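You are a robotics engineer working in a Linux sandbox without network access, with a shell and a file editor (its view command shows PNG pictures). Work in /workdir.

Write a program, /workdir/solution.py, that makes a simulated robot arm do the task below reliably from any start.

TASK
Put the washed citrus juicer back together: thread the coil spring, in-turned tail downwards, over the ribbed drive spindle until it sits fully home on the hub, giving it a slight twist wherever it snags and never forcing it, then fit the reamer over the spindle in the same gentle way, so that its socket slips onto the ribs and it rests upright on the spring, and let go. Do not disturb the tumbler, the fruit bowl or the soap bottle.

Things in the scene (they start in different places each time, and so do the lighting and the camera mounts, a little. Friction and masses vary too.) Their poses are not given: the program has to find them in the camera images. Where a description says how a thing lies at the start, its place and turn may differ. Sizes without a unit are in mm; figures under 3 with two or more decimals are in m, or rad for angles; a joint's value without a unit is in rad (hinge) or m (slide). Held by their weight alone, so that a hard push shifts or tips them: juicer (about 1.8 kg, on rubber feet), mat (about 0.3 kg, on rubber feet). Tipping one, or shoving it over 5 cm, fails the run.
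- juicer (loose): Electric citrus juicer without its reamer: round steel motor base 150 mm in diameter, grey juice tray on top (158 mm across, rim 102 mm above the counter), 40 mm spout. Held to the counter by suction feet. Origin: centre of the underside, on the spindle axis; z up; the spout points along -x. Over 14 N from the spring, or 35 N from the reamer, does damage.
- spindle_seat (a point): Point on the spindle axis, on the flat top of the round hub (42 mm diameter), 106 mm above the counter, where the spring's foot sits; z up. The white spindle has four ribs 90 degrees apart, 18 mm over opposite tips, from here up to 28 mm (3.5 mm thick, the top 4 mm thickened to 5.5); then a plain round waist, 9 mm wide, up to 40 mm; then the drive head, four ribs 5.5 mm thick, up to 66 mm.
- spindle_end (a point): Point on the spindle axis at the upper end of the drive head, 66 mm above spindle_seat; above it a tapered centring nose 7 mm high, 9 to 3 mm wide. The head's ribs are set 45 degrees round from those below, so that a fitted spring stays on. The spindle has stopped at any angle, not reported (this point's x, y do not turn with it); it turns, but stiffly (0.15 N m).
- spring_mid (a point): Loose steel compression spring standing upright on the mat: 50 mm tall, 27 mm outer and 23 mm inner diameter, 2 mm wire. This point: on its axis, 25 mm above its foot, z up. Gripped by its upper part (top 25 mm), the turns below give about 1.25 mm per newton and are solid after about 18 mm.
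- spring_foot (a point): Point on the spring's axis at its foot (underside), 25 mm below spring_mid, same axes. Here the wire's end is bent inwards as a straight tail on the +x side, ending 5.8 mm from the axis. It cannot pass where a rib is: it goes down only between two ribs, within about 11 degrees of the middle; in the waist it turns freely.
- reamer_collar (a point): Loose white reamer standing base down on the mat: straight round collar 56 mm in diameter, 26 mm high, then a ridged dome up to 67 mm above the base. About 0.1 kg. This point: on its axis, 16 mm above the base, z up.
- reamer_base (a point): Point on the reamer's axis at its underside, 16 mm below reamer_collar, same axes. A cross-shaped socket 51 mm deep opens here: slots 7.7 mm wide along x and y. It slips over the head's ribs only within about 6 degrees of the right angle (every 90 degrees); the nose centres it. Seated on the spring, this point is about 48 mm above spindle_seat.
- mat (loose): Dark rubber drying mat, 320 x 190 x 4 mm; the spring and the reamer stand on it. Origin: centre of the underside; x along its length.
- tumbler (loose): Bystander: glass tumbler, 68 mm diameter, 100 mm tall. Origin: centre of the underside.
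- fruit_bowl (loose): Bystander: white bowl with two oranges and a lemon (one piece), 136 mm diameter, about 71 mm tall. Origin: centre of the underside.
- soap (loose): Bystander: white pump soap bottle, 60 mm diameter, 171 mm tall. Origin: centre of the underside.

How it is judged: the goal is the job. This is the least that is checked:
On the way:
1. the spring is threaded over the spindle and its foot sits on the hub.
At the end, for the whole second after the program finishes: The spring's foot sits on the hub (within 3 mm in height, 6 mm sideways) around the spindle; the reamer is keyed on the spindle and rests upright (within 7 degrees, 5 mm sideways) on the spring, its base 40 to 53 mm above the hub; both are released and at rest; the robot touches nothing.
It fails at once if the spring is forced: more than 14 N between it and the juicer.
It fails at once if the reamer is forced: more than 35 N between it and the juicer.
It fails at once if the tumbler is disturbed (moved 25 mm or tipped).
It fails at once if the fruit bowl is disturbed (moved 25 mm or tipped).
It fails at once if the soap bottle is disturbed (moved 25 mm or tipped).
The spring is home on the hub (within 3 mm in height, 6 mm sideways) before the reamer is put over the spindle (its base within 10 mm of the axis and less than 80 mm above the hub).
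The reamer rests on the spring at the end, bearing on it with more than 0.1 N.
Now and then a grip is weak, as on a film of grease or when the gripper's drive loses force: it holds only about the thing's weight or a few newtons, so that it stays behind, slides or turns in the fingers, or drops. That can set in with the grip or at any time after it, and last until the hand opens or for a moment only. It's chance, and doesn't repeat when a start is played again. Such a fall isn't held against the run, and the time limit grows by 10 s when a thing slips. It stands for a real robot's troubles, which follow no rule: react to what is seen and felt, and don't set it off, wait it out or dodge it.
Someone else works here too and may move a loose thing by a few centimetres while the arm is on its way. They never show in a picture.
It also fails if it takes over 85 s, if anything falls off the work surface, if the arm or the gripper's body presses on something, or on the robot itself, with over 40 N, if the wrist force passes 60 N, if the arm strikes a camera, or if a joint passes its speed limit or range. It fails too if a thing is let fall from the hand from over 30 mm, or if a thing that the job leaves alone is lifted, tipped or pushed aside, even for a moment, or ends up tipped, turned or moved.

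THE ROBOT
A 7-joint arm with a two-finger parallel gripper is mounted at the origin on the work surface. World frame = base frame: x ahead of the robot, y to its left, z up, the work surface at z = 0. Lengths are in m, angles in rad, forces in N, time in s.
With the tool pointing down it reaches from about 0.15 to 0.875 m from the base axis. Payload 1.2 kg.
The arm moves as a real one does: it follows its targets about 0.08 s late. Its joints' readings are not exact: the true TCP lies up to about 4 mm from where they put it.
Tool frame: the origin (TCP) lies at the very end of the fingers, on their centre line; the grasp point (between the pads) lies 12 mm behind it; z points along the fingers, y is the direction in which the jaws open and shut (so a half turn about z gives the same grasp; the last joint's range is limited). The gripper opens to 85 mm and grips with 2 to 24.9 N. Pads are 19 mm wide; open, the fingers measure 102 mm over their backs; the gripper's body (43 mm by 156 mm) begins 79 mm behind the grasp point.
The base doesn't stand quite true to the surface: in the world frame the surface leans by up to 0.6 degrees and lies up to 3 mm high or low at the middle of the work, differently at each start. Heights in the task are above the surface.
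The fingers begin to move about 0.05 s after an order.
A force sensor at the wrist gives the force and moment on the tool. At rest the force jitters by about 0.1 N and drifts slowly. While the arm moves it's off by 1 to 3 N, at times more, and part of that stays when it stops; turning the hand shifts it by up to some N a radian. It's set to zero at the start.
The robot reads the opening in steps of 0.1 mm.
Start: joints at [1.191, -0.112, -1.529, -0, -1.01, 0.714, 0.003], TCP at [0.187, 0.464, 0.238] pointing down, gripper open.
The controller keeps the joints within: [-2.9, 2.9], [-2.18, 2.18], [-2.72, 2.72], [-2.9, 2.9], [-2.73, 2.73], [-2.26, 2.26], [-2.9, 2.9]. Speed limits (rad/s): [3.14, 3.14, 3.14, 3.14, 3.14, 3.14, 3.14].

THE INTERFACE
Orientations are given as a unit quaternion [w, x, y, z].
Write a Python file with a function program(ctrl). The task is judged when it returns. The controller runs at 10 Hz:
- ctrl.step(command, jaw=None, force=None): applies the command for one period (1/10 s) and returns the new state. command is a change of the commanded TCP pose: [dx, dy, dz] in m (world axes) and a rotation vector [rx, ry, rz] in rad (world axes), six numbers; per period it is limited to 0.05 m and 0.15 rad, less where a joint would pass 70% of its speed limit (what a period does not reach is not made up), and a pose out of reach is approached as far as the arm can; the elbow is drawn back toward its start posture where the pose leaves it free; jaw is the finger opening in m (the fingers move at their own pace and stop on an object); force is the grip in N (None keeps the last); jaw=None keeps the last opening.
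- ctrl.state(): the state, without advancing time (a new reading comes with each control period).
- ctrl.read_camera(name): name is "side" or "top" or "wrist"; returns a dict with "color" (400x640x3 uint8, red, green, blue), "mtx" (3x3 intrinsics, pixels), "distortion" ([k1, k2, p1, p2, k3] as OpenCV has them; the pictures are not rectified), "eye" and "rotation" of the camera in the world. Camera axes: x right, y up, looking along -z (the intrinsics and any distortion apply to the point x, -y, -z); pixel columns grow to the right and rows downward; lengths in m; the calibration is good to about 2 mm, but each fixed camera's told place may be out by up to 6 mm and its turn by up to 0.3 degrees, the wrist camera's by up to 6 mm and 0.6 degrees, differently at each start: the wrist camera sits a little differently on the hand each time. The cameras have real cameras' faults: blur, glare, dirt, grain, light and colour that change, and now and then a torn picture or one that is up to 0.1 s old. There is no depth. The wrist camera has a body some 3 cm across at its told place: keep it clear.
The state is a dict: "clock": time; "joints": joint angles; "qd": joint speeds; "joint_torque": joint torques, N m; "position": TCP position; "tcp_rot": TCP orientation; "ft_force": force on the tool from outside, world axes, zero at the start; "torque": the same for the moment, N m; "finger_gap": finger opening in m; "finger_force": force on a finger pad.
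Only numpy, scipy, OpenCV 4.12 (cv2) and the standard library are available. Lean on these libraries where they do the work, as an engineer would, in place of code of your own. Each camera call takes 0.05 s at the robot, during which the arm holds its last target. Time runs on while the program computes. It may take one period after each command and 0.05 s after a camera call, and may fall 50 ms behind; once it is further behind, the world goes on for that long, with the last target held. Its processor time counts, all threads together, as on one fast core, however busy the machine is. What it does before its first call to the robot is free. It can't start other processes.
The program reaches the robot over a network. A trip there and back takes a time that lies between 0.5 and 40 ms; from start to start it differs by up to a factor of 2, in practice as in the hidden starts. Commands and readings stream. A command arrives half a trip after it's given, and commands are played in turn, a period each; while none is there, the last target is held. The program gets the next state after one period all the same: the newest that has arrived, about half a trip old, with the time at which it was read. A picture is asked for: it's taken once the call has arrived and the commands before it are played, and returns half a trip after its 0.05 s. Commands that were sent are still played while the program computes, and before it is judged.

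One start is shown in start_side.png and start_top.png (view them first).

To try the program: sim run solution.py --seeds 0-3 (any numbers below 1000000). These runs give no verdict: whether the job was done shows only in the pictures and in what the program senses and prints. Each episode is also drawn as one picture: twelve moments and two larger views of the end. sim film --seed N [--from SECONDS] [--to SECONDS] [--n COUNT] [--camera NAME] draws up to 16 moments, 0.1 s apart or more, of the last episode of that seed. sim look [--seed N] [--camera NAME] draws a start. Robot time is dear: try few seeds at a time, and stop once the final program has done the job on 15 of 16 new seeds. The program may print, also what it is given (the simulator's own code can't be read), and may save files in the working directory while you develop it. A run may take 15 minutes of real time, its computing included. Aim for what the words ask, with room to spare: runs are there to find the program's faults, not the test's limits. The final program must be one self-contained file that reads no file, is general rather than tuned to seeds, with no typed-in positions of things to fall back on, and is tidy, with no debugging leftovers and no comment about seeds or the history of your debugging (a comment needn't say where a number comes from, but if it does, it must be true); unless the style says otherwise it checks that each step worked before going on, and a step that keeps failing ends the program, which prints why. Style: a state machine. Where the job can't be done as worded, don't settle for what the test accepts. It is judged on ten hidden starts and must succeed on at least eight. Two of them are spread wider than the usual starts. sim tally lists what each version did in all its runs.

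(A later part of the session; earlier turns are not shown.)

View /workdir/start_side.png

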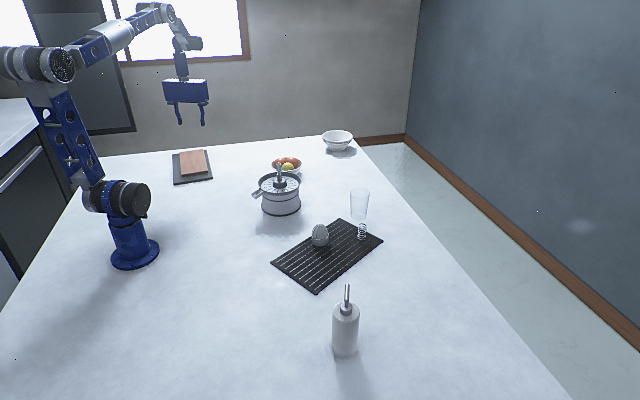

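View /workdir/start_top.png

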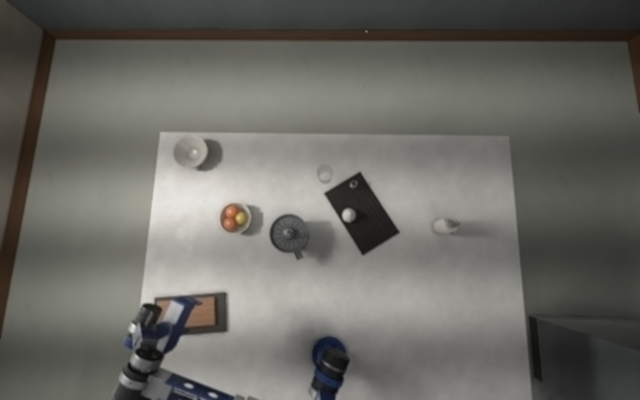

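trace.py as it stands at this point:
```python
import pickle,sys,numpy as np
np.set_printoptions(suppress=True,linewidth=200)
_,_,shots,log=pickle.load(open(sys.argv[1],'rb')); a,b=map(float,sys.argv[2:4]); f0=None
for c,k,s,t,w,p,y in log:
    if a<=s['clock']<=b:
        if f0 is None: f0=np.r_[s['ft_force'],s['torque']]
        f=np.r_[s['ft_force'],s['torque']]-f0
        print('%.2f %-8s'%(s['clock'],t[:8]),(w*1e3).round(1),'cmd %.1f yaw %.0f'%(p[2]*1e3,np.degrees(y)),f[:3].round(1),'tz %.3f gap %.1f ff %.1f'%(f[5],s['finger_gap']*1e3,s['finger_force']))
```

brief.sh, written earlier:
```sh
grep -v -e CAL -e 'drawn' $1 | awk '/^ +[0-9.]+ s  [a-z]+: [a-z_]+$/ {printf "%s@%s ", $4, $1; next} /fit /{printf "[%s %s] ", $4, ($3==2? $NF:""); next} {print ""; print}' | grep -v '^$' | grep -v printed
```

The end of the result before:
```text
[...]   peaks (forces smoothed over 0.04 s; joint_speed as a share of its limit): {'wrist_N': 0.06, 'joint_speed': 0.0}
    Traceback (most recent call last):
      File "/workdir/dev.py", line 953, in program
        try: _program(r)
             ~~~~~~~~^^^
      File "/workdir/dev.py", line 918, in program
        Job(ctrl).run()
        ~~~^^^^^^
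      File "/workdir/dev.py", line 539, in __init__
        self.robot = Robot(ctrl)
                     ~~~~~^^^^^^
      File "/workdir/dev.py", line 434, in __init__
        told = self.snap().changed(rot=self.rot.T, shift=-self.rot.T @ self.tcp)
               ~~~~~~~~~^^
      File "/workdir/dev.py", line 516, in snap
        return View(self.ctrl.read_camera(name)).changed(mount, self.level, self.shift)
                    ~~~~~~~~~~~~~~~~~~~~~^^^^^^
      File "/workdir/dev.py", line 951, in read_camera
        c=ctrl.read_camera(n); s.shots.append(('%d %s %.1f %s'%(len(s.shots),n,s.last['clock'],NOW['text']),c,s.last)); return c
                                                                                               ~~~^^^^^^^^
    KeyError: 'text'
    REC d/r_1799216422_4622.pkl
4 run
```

```bash
cd /workdir; sed -i "s/^NOW = {}/NOW = {'text': 'init'}/" rec.py; cat solution.py rec.py > dev.py; sim run dev.py --seeds 9,11,12,13 > out_c.txt; bash brief.sh out_c.txt; wc -l solution.py
```

```text
seed 9: ran (49.87 s, 0.17 s of it while the program computed)
  peaks (forces smoothed over 0.04 s; joint_speed as a share of its limit): {'wrist_N': 5.26, 'joint_speed': 0.48}
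    REC d/r_1799216431_4866.pkl
survey@0.0 calibrate@0.0 find@8.3 [0.54 ] [0.81 ] approach@11.1 [0.81 ] [0.25 ] [0.55 10.5]] grasp@14.9 carry@16.9 align@20.9 thread@22.1 release@26.9 approach@28.5 [0.84 ] [0.56 ] [0.74 8.8]] grasp@33.5 carry@36.2 align@39.6 thread@40.9 twist@41.8 thread@44.3 release@46.5 inspect@48.2 
     48.5 s  reamer: the juicer is together
seed 11: ran (49.45 s, 0.24 s of it while the program computed)
  peaks (forces smoothed over 0.04 s; joint_speed as a share of its limit): {'wrist_N': 5.48, 'joint_speed': 0.49}
    REC d/r_1799216431_4868.pkl
survey@0.0 calibrate@0.0 find@6.0 [0.64 ] [0.75 ] approach@9.1 [0.89 ] [0.6 ] [0.72 3.8]] grasp@13.7 carry@15.9 align@19.6 thread@21.1 twist@24.2 thread@25.5 release@27.3 approach@29.0 [0.9 ] [0.77 ] [0.8 4.2]] grasp@34.5 carry@37.2 align@41.2 thread@42.9 twist@43.8 thread@44.4 release@46.3 inspect@47.8 
     48.1 s  reamer: the juicer is together
seed 12: ran (53.95 s, 0.21 s of it while the program computed)
  peaks (forces smoothed over 0.04 s; joint_speed as a share of its limit): {'wrist_N': 5.67, 'joint_speed': 0.47}
    REC d/r_1799216431_4867.pkl
survey@0.0 calibrate@0.0 find@8.2 [0.75 ] [0.92 ] approach@11.9 [0.91 ] [0.76 ] [0.84 4.5]] grasp@15.6 carry@17.8 align@21.8 thread@23.1 twist@26.4 thread@27.4 release@29.1 approach@30.8 [0.91 ] [0.78 ] [0.86 ]] grasp@36.5 carry@39.2 align@43.1 thread@44.4 twist@45.3 thread@48.3 release@50.6 inspect@52.3 
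     52.6 s  reamer: the juicer is together
seed 13: ran (47.09 s, 0.38 s of it while the program computed)
  peaks (forces smoothed over 0.04 s; joint_speed as a share of its limit): {'wrist_N': 3.68, 'joint_speed': 0.46}; upsets: ['juicer was moved 32 mm at 3.4 s']
    REC d/r_1799216431_4870.pkl
survey@0.0 calibrate@0.0 find@8.5 [0.79 ] [0.94 ] approach@11.2 [0.91 ] [0.54 ] [0.72 5.8]] grasp@15.3 carry@17.4 align@20.9 thread@22.1 twist@23.1 thread@24.0 release@27.8 approach@29.5 [0.94 ] [0.74 ] [0.85 ]] grasp@34.1 carry@36.9 align@40.1 thread@41.3 release@44.1 inspect@45.4 
     45.7 s  reamer: the juicer is together
4 run
920 solution.py
```

```bash
cd /workdir; cat solution.py rec.py fault.py > dev.py; sim run dev.py --seeds 14-17 > out_d.txt; bash brief.sh out_d.txt; python3 - <<'E'
import pickle,re,cv2,numpy as np
rows=[]
for f in re.findall(r'REC (\S+)',open('out_d.txt').read()):
    sh=[s for s in pickle.load(open(f,'rb'))[2] if 'search' in s[0]]
    ims=[s[1]['color'][...,::-1] if 'wrist' in s[0] else cv2.resize(s[1]['color'][120:320,170:490,::-1],(640,400)) for s in sh]
    while len(ims)<4: ims.append(np.zeros((400,640,3),np.uint8))
    rows.append(np.hstack([ims[0],ims[2],ims[3]]))
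cv2.imwrite('m.png',np.vstack(rows))
E
grep -n "def \|^class" solution.py | awk '{print $2,$3}' | sort | uniq -d
```

View /workdir/m.png

```text
seed 14: ran (35.13 s, 0.18 s of it while the program computed)
  peaks (forces smoothed over 0.04 s; joint_speed as a share of its limit): {'wrist_N': 2.27, 'joint_speed': 0.41}
    REC d/r_1799216552_15966.pkl
survey@0.0 calibrate@0.0 find@8.2 [0.47 ] [0.9 ] approach@11.5 [0.85 ] [0.59 ] [0.68 4.5]] grasp@15.2 carry@17.2 
          DROP [ 0.44510046 -0.08620321  0.20498293]
     20.2 s  spring: it fell
search@20.2 approach@21.4 [0.9 ] [0.75 ] [0.82 7.2]] grasp@26.7 carry@29.5 
          DROP [ 0.53121919 -0.03573194  0.20733913]
     32.4 s  reamer: it fell
search@32.4 
seed 15: ran (31.97 s, 0.27 s of it while the program computed)
  peaks (forces smoothed over 0.04 s; joint_speed as a share of its limit): {'wrist_N': 3.49, 'joint_speed': 0.49}
    REC d/r_1799216553_15961.pkl
survey@0.0 calibrate@0.0 find@7.1 [0.68 ] [0.85 ] approach@9.7 [0.92 ] [0.81 ] [0.83 5.2]] grasp@13.8 carry@15.9 
          DROP [ 0.47301539 -0.19509594  0.20606416]
     17.9 s  spring: it fell
search@17.9 approach@19.1 [0.89 ] [0.65 ] [0.76 5.8]] grasp@24.6 carry@27.3 
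          DROP [ 0.52708405 -0.12777029  0.20610203]
     29.2 s  reamer: it fell
search@29.2 
seed 16: ran (36.54 s, 0.2 s of it while the program computed)
  peaks (forces smoothed over 0.04 s; joint_speed as a share of its limit): {'wrist_N': 2.45, 'joint_speed': 0.5}; upsets: ['juicer was moved 20 mm at 3.1 s']
    REC d/r_1799216553_15962.pkl
survey@0.0 calibrate@0.0 find@8.6 [0.58 ] [0.9 ] approach@11.8 [0.87 ] [0.39 ] [0.63 7.8]] grasp@16.5 carry@18.6 
          DROP [0.58411213 0.04927321 0.2052453 ]
     21.5 s  spring: it fell
search@21.5 approach@22.7 [0.88 ] [0.7 ] [0.81 6.2]] grasp@28.0 carry@30.6 
          DROP [0.61907402 0.06040906 0.20505524]
     33.6 s  reamer: it fell
search@33.6 
seed 17: ran (30.03 s, 0.28 s of it while the program computed)
  peaks (forces smoothed over 0.04 s; joint_speed as a share of its limit): {'wrist_N': 3.48, 'joint_speed': 0.57}
    REC d/r_1799216552_15964.pkl
survey@0.0 calibrate@0.0 find@7.7 [0.69 ] [0.92 ] approach@9.8 [0.85 ] [0.59 ] [0.71 3.5]] grasp@13.8 carry@15.8 
          DROP [ 0.46844381 -0.03737522  0.20519218]
     17.8 s  spring: it fell
search@17.8 approach@19.0 [0.93 ] [0.79 ] [0.86 3.8]] grasp@22.5 carry@25.4 
          DROP [ 0.58101069 -0.00612926  0.20817233]
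     27.3 s  reamer: it fell
search@27.3 
4 run
def __init__(self,
```

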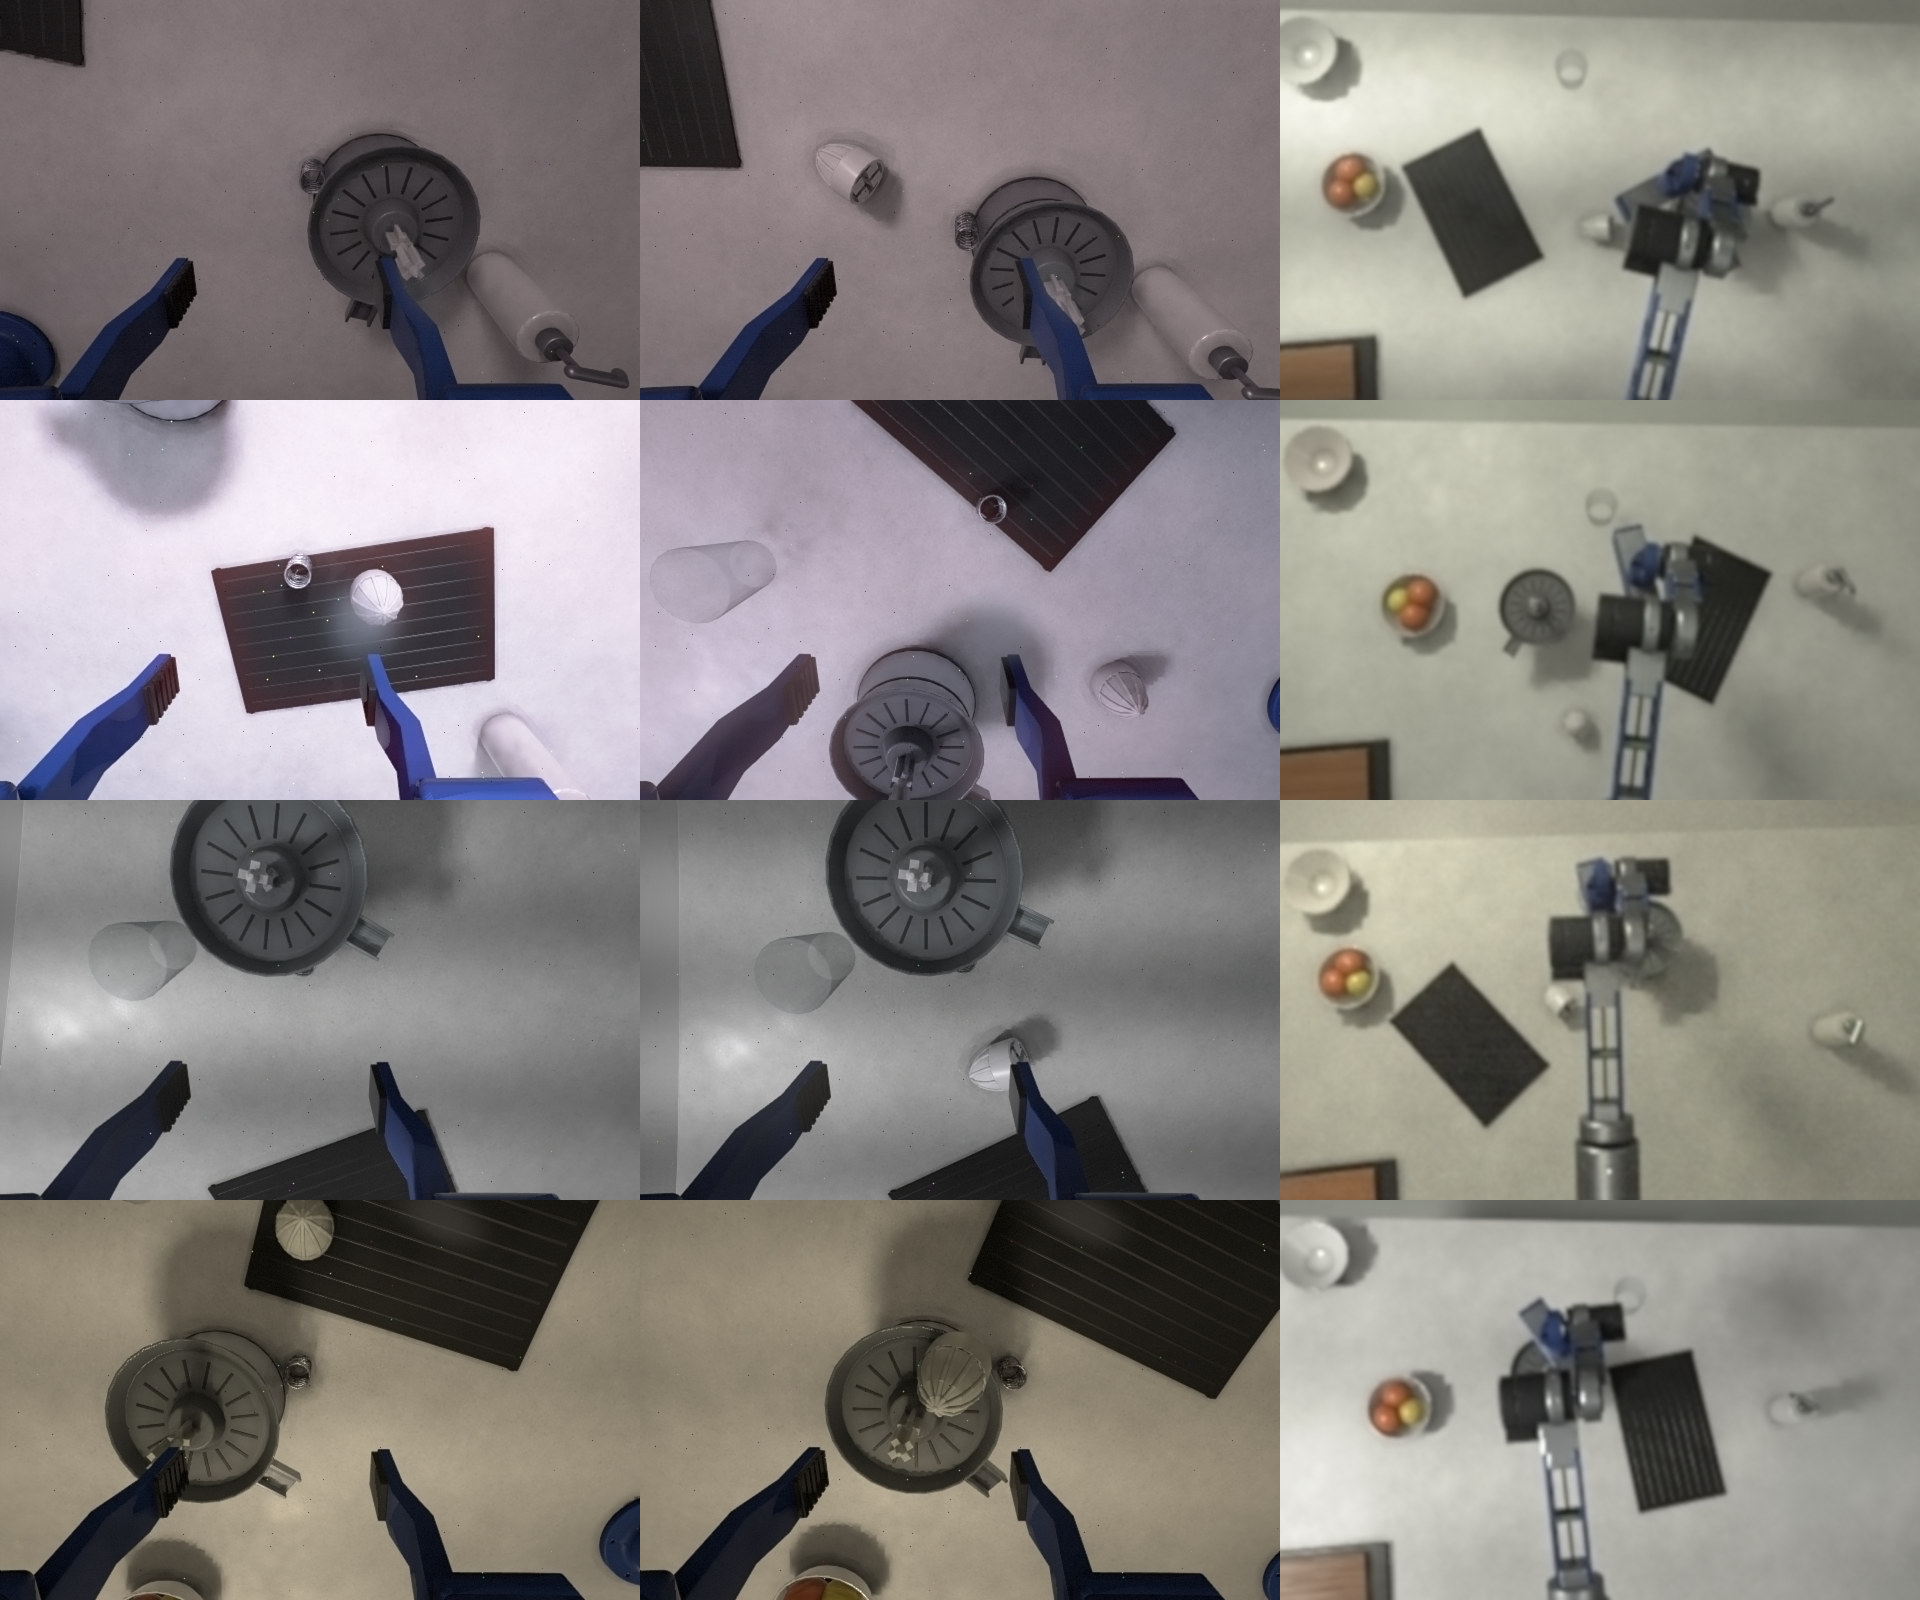

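```bash
cd /workdir; cat > t8.py <<'E'
exec(open('solution.py').read()); exec(open('load.py').read())
import time
def anywhere(view,part,base,shifts,reach): return marks_score(view,part.marks,base,shifts,min(reach,1.3))
def sil_abs(view, part, base, shifts, reach):
    edge, normals = outline(view, base + part.body, 72)
    if part.bore is not None:
        rim, outward = outline(view, base + part.bore, 36)
        edge, normals = np.vstack([edge, rim]), np.vstack([normals, -outward])
    pixels, log = view.project(edge + shifts[:, None]), view.log(reach / 2)
    c=np.tanh((read(log, pixels - reach * normals) - read(log, pixels + reach * normals)) / 0.3)
    al=normals[:,::-1]*[1,-1]
    d=np.abs(np.tanh((read(log, pixels - reach * al) - read(log, pixels + reach * al)) / 0.3))
    return np.abs(c.reshape(len(c),-1,6).mean(2)).mean(1)-d.mean(1)
def both(*a): return anywhere(*a)*.5+sil_abs(*a)*.5
for blk,out,log in episodes('out_d.txt'):
    S=[o for o in out if 'search' in o[0] and o[2] is not None]
    for o,part in ((S[0],SPRING),(S[1],SPRING),(S[1],REAMER)):
        v=o[1]; line=''
        for sc in (anywhere,sil_abs,both):
            t=time.time(); res=[]
            for c in grid(span(.18,.09),span(.18,.09)).reshape(-1,3):
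                res.append(fit_part([v],part,at_height(o[4]+c,.002),[(.045,0,.003,2.0),(.003,0,.001,1.3)],sc))
            res.sort(key=lambda r:-r[0]); b=res[0]; sec=[r[0] for r in res if apart(r[1],b[1])>.02][0]
            line+=' | %.2f %s 2nd %.2f %.2fs'%(b[0],v.project(b[1]).round(),sec,time.time()-t)
        print(blk[:8],part.name,line)
print('hover fits')
for f in('out_c.txt','out_d.txt'):
  for blk,out,log in episodes(f):
    A=[o for o in out if 'approach' in o[0]]
    for part,(a,b) in ((SPRING,A[:2]),(REAMER,A[2:4])):
        line=''; b0=fit_part([a[1]],part,at_height(b[4],.004),WIDE)[1]
        for sc in (silhouette_score,anywhere,sil_abs,both):
            s,p=fit_part([a[1]],part,at_height(b[4],.004),WIDE,sc); s2,p2=fit_part([b[1]],part,p,WIDE,sc); s3,p3=fit_part([a[1],b[1]],part,p,STEREO,sc)
            line+=' | %.2f %.2f d%.1f %s'%(s,s2,apart(p,p2)*1e3,((p3-b0)*1e3).round(1))
        print(blk[:8],part.name,line)
E
python3 t8.py
```

```text
seed 14: spring  | 0.25 [312. 171.] 2nd 0.20 0.72s | 0.33 [313. 170.] 2nd 0.24 0.32s | 0.26 [311. 170.] 2nd 0.17 1.02s
seed 14: spring  | 0.29 [325. 223.] 2nd 0.22 0.73s | 0.38 [326. 222.] 2nd 0.19 0.33s | 0.31 [326. 223.] 2nd 0.17 1.02s
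seed 14: reamer  | 0.27 [414. 225.] 2nd 0.24 0.32s | 0.36 [354. 271.] 2nd 0.24 0.18s | 0.28 [354. 271.] 2nd 0.20 0.51s
seed 15: spring  | 0.35 [300. 167.] 2nd 0.19 0.73s | 0.49 [299. 166.] 2nd 0.20 0.32s | 0.41 [299. 166.] 2nd 0.17 0.98s
seed 15: spring  | 0.32 [350. 106.] 2nd 0.24 0.68s | 0.49 [349. 106.] 2nd 0.26 0.33s | 0.39 [350. 107.] 2nd 0.21 1.11s
seed 15: reamer  | 0.24 [306. 312.] 2nd 0.21 0.35s | 0.24 [158. 284.] 2nd 0.23 0.16s | 0.19 [230. 321.] 2nd 0.18 0.50s
seed 16: spring  | 0.17 [259. 134.] 2nd 0.17 0.54s | 0.26 [380. 269.] 2nd 0.25 0.25s | 0.19 [380. 269.] 2nd 0.18 0.78s
seed 16: spring  | 0.17 [237.  89.] 2nd 0.15 0.54s | 0.26 [232.  67.] 2nd 0.25 0.27s | 0.20 [232.  67.] 2nd 0.18 0.82s
seed 16: reamer  | 0.39 [284.  79.] 2nd 0.24 0.30s | 0.34 [284.  80.] 2nd 0.24 0.18s | 0.36 [284.  80.] 2nd 0.20 0.50s
seed 17: spring  | 0.23 [302. 155.] 2nd 0.23 0.59s | 0.31 [380. 254.] 2nd 0.29 0.30s | 0.23 [380. 254.] 2nd 0.18 0.93s
seed 17: spring  | 0.26 [368. 166.] 2nd 0.21 0.64s | 0.36 [368. 166.] 2nd 0.28 0.29s | 0.31 [368. 166.] 2nd 0.21 0.91s
seed 17: reamer  | 0.22 [359.  67.] 2nd 0.21 0.31s | 0.24 [233. 177.] 2nd 0.19 0.24s | 0.17 [232. 177.] 2nd 0.17 0.55s
hover fits
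seed 9:  spring  | 0.81 0.25 d4.1 [0.2 0.2 6.2] | 0.37 0.39 d1.8 [-0.5  0.2  2.5] | 0.75 0.34 d1.7 [0.  0.2 3.3] | 0.56 0.36 d1.8 [-0.2  0.2  3.5]
seed 9:  reamer  | 0.84 0.56 d1.6 [0.2 0.2 5. ] | 0.43 0.43 d0.6 [-0.3  2.  -1.5] | 0.71 0.50 d2.3 [ 0.5 -0.   6.2] | 0.53 0.42 d1.0 [-0.3  1.   4. ]
seed 11: spring  | 0.89 0.60 d0.7 [ 0.2 -0.3 -0.3] | 0.36 0.49 d1.0 [ 0.3 -0.5  0.5] | 0.76 0.50 d0.6 [ 0.2  0.  -0.5] | 0.56 0.49 d0.6 [ 0.2 -0.5  0.5]
seed 11: reamer  | 0.90 0.77 d1.1 [-0.8  0.5  0.3] | 0.45 0.38 d0.6 [-0.5  0.   1.3] | 0.64 0.54 d2.2 [-0.7  1.   0.3] | 0.52 0.44 d1.6 [-0.7  0.  -0.3]
seed 12: spring  | 0.91 0.76 d0.0 [0.  0.  0.3] | 0.36 0.48 d0.7 [ 0.3 -0.5  1.7] | 0.75 0.67 d0.2 [ 0.2 -0.3  0.3] | 0.55 0.57 d0.4 [ 0.2 -0.5  1.5]
seed 12: reamer  | 0.91 0.78 d0.8 [0.2 0.  2.3] | 0.35 0.40 d0.5 [ 1.  -1.8  4.8] | 0.72 0.58 d1.0 [0.8 0.  2.8] | 0.56 0.48 d1.0 [ 0.8 -0.3  5.5]
seed 13: spring  | 0.91 0.55 d0.9 [0.2 0.  1.5] | 0.40 0.51 d0.7 [ 0.3 -0.5  0.5] | 0.79 0.51 d0.6 [ 0.2  0.  -1. ] | 0.58 0.51 d0.9 [ 0.2  0.3 -1.3]
seed 13: reamer  | 0.94 0.74 d0.8 [0.5 0.3 2.3] | 0.43 0.42 d1.8 [ 1.  -0.8 -0.5] | 0.72 0.59 d1.1 [0.8 0.5 2.5] | 0.56 0.49 d1.9 [1.  0.  3.8]
seed 14: spring  | 0.85 0.59 d1.1 [-0.2  0.5  0.3] | 0.41 0.51 d1.3 [0.2 0.8 1.7] | 0.79 0.59 d0.9 [0.  0.5 1.3] | 0.59 0.55 d1.3 [0.  0.8 1.3]
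seed 14: reamer  | 0.90 0.75 d1.3 [0.2 0.8 2.5] | 0.47 0.42 d2.3 [ 1.5 -0.   3.3] | 0.75 0.60 d2.0 [0.2 1.  2.5] | 0.58 0.51 d2.7 [1.  0.2 4.2]
seed 15: spring  | 0.92 0.81 d1.1 [-0.2  0.5  1.3] | 0.40 0.51 d1.1 [1.  1.5 3.5] | 0.80 0.73 d1.3 [0.  0.5 1.5] | 0.60 0.62 d1.1 [0.  0.5 1.5]
seed 15: reamer  | 0.89 0.65 d1.1 [0.5 0.  1.5] | 0.45 0.40 d3.3 [-0.2  0.5  3.5] | 0.74 0.56 d0.8 [0.8 0.3 1.5] | 0.57 0.44 d1.8 [0.7 0.5 1.5]
seed 16: spring  | 0.87 0.39 d2.0 [0.5 0.2 3.5] | 0.37 0.44 d0.4 [0.5 0.5 1.3] | 0.74 0.50 d1.0 [0.5 0.2 0. ] | 0.55 0.46 d0.2 [0.5 0.5 1. ]
seed 16: reamer  | 0.89 0.70 d1.3 [0.5 0.  2.8] | 0.46 0.40 d1.8 [ 1.2 -1.3  4.5] | 0.73 0.57 d1.3 [0.8 0.2 2.8] | 0.55 0.46 d1.0 [ 0.5 -0.5  4. ]
seed 17: spring  | 0.85 0.59 d0.6 [ 0.2  0.3 -0.5] | 0.36 0.49 d0.2 [ 0.5  0.  -0.7] | 0.73 0.43 d0.5 [ 0.2  0.3 -1.3] | 0.53 0.45 d0.4 [ 0.5  0.  -0.7]
seed 17: reamer  | 0.93 0.79 d0.4 [0.2 0.  0. ] | 0.39 0.43 d1.3 [ 0.  -0.3 -2.8] | 0.70 0.60 d1.8 [ 0.2  0.8 -0.5] | 0.54 0.49 d1.5 [-0.5  0.  -1.5]
```

```bash
cd /workdir; cat > t9.py <<'E'
exec(open('solution.py').read()); exec(open('load.py').read())
import time
exec('def sil_abs'+open('t8.py').read().split('def sil_abs')[1].split('def both')[0].replace('/ 0.3','/ 0.08'))
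class Soap: body=revolved((.03,0),(.03,.12)); bore=None
class Tum: body=revolved((.03,0),(.034,.1)); bore=None
ims=[]
for f in('out_a.txt','out_b.txt','out_c.txt','out_d.txt'):
  for blk,out,log in episodes(f):
    V=[o[1] for o in out if o[2] is None][:2]; line=''; im=V[0].color[...,::-1].copy()
    for part in (Soap,Tum):
        t=time.time(); res=[fit_part(V,part,c,[(.048,0,.006,1.8),(.006,0,.002,1.3)],sil_abs) for c in grid(np.arange(.3,.85,.1),span(.5,.1)).reshape(-1,3)]
        res.sort(key=lambda r:-r[0]); b=res[0]; sec=[r[0] for r in res if apart(r[1],b[1])>.04][0]
        line+=' | %.2f %s 2nd %.2f %.2fs'%(b[0],b[1].round(2),sec,time.time()-t)
        cv2.circle(im,tuple(V[0].project(b[1]+UP*.06).astype(int).tolist()),4,(0,0,255) if part is Soap else (255,0,0))
    print(blk[:8],line); ims.append(im[120:320,170:500])
while len(ims)%4: ims.append(ims[0]*0)
cv2.imwrite('m.png',np.vstack([np.hstack(ims[i:i+4]) for i in range(0,len(ims),4)]))
E
python3 t9.py; for F in $(grep REC out_c.txt | awk '{print $2}'); do python3 trace.py $F 20 60 | grep -E 'twist|release' | awk '{print $2,$0}' | uniq -w7 | cut -c8-90; done
```

View /workdir/m.png

```text
seed 2:   | 0.41 [ 0.5  -0.42  0.  ] 2nd 0.37 0.52s | 0.56 [ 0.81 -0.    0.  ] 2nd 0.27 0.48s
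seed 3:   | 0.35 [ 0.8  -0.02  0.  ] 2nd 0.35 0.53s | 0.55 [ 0.8  -0.02  0.  ] 2nd 0.21 0.47s
seed 4:   | 0.33 [ 0.78 -0.05  0.  ] 2nd 0.28 0.50s | 0.55 [ 0.78 -0.05  0.  ] 2nd 0.22 0.46s
seed 5:   | 0.42 [0.74 0.03 0.  ] 2nd 0.34 0.47s | 0.60 [0.74 0.03 0.  ] 2nd 0.26 0.50s
seed 6:   | 0.32 [0.72 0.05 0.  ] 2nd 0.29 0.49s | 0.47 [0.72 0.05 0.  ] 2nd 0.20 0.50s
seed 7:   | 0.38 [ 0.81 -0.    0.  ] 2nd 0.30 0.47s | 0.52 [ 0.81 -0.    0.  ] 2nd 0.25 0.45s
seed 8:   | 0.44 [ 0.52 -0.49  0.  ] 2nd 0.34 0.61s | 0.52 [0.77 0.02 0.  ] 2nd 0.32 0.50s
seed 9:   | 0.33 [ 0.58 -0.42  0.  ] 2nd 0.30 0.47s | 0.44 [ 0.8  -0.04  0.  ] 2nd 0.29 0.47s
seed 10:  | 0.38 [ 0.78 -0.03  0.  ] 2nd 0.26 0.50s | 0.53 [ 0.78 -0.03  0.  ] 2nd 0.27 0.48s
seed 9:   | 0.31 [ 0.8  -0.04  0.  ] 2nd 0.29 0.48s | 0.45 [ 0.8  -0.04  0.  ] 2nd 0.28 0.48s
seed 11:  | 0.32 [ 0.5  -0.41  0.  ] 2nd 0.26 0.48s | 0.37 [ 0.72 -0.01  0.  ] 2nd 0.28 0.55s
seed 12:  | 0.39 [ 0.81 -0.    0.  ] 2nd 0.26 0.51s | 0.49 [ 0.81 -0.    0.  ] 2nd 0.29 0.49s
seed 13:  | 0.42 [0.8  0.01 0.  ] 2nd 0.30 0.47s | 0.59 [0.8  0.01 0.  ] 2nd 0.26 0.50s
seed 14:  | 0.42 [0.79 0.05 0.  ] 2nd 0.39 0.56s | 0.59 [0.8  0.05 0.  ] 2nd 0.27 0.52s
seed 15:  | 0.44 [0.72 0.   0.  ] 2nd 0.22 0.47s | 0.59 [0.72 0.   0.  ] 2nd 0.23 0.45s
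seed 16:  | 0.44 [ 0.48 -0.49  0.  ] 2nd 0.24 0.46s | 0.41 [0.77 0.01 0.  ] 2nd 0.36 0.45s
seed 17:  | 0.36 [ 0.75 -0.05  0.  ] 2nd 0.36 0.49s | 0.55 [ 0.75 -0.05  0.  ] 2nd 0.27 0.47s
 27.03 release  [-0.1 -0.5 -2.4] cmd -2.8 yaw -89 [ 1.4 -0.5  6.9] tz -0.005 gap 25
1.92 twist    [ 0.1 -0.4 67.4] cmd 65.9 yaw -87 [-0.9  0.6  6.3] tz -0.016 gap 55.5
 46.70 release  [ 0.4  0.3 47.6] cmd 47.9 yaw -44 [-0.2 -0.4  4.8] tz -0.013 gap 55
4.39 twist    [ 0.1 -0.2 25.1] cmd 23.8 yaw -34 [0.4 0.9 2.4] tz 0.011 gap 25.7 ff 
 27.51 release  [-0.2  0.1 -2.7] cmd -2.7 yaw -6 [-0.1 -0.3  3.6] tz 0.004 gap 25.7
3.88 twist    [ 0.3 -0.2 67.9] cmd 66.1 yaw 98 [-0.1 -1.   5.8] tz 0.013 gap 55.5 f
 46.48 release  [-0.1  0.1 48.6] cmd 49.1 yaw 90 [2.3 0.  2.5] tz 0.003 gap 55.5 ff
6.45 twist    [ 0.1 -0.3 23.6] cmd 21.8 yaw -86 [-0.6 -3.2  1.2] tz -0.001 gap 25.3
 29.31 release  [ 1.  -0.1 -4.1] cmd -4.5 yaw -63 [-0.6 -3.3  1.9] tz 0.003 gap 25.
5.40 twist    [-0.  -0.1 67.5] cmd 65.9 yaw -87 [-0.6 -2.9  1.8] tz -0.019 gap 56.1
 50.77 release  [ 0.   0.6 47.6] cmd 46.9 yaw -35 [-1.  -3.7  0.5] tz 0.010 gap 56.
3.16 twist    [-0.   0.2 63.2] cmd 61.8 yaw -97 [ 1.8 -0.   2.3] tz 0.010 gap 25.2 
 27.97 release  [ 0.   0.5 -3.9] cmd -4.1 yaw -77 [ 0.7 -0.1  3.5] tz 0.004 gap 25.
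```

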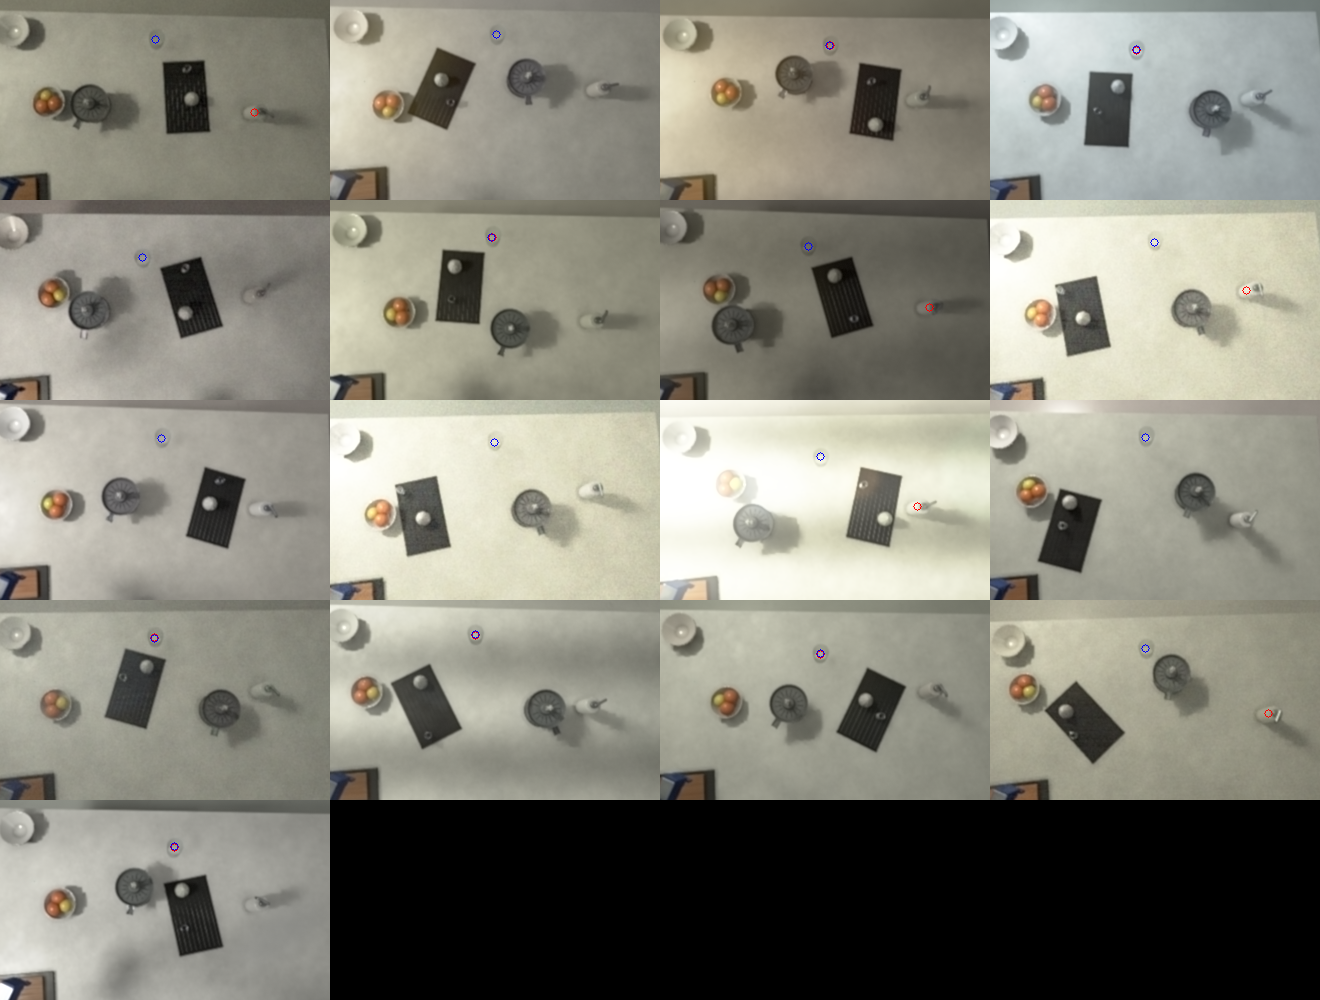

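```bash
cd /workdir; cat > t9.py <<'E'
exec(open('solution.py').read()); exec(open('load.py').read())
import time
exec('def sil_abs'+open('t8.py').read().split('def sil_abs')[1].split('def both')[0].replace('/ 0.3','/ K'))
class Soap: body=None; bore=None
class Tum: body=revolved((.03,0),(.034,.1)); bore=None
EP=[[o[1] for o in out if o[2] is None][:2] for f in('out_a.txt','out_b.txt','out_c.txt','out_d.txt') for blk,out,log in episodes(f)]
def scan(V,part): return sorted([fit_part(V,part,c,[(.048,0,.006,1.8),(.006,0,.002,1.3)],sil_abs) for c in grid(np.arange(.3,.85,.1),span(.5,.1)).reshape(-1,3)],key=lambda r:-r[0])
for K in (.08,.15):
  T=[scan(V,Tum)[0][1] for V in EP]
  for h in (.11,.125,.135):
    Soap.body=revolved((.03,0),(.03,h)); o=[]
    for V,t in zip(EP,T):
        res=[r for r in scan(V,Soap) if apart(r[1],t)>.07]; b=res[0]; sec=[r[0] for r in res if apart(r[1],b[1])>.04][0]; o.append((b[0],sec,b[1][1]))
    o=np.array(o); print(K,h,o.mean(0)[:2],(o[:,0]-o[:,1]).min().round(2),o[:,2].round(2),max(abs(t[1]) for t in T))
E
python3 t9.py
```

```text
0.08 0.11 [0.326 0.215] 0.01 [-0.42 -0.45 -0.41 -0.45 -0.42 -0.42 -0.49 -0.43 -0.53 -0.43 -0.41 -0.38 -0.44 -0.43 -0.48 -0.49 -0.4 ] 0.052000000000000005
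0.08 0.125 [0.333 0.205] 0.02 [-0.42 -0.45 -0.41 -0.45 -0.42 -0.41 -0.49 -0.42 -0.53 -0.42 -0.41 -0.4  -0.44 -0.43 -0.45 -0.49 -0.4 ] 0.052000000000000005
0.08 0.135 [0.306 0.202] 0.0 [-0.43 -0.45 -0.42 -0.46 -0.42 -0.42 -0.49 -0.42 -0.45 -0.42 -0.41 -0.38 -0.44 -0.44 -0.45 -0.49 -0.41] 0.052000000000000005
0.15 0.11 [0.294 0.223] 0.0 [-0.42 -0.45 -0.42 -0.45  0.51 -0.42 -0.49 -0.43 -0.23 -0.43 -0.41 -0.38 -0.45 -0.43 -0.48  0.49 -0.4 ] 0.492
0.15 0.125 [0.297 0.211] 0.01 [-0.42 -0.45 -0.41 -0.45 -0.42 -0.41 -0.49 -0.42 -0.23 -0.42 -0.4  -0.4  -0.44 -0.43 -0.19  0.46 -0.4 ] 0.492
0.15 0.135 [0.269 0.201] 0.01 [-0.43 -0.45 -0.42 -0.45 -0.42 -0.42 -0.49 -0.45 -0.23 -0.45 -0.41 -0.4  -0.44 -0.43 -0.48  0.46 -0.4 ] 0.492
```

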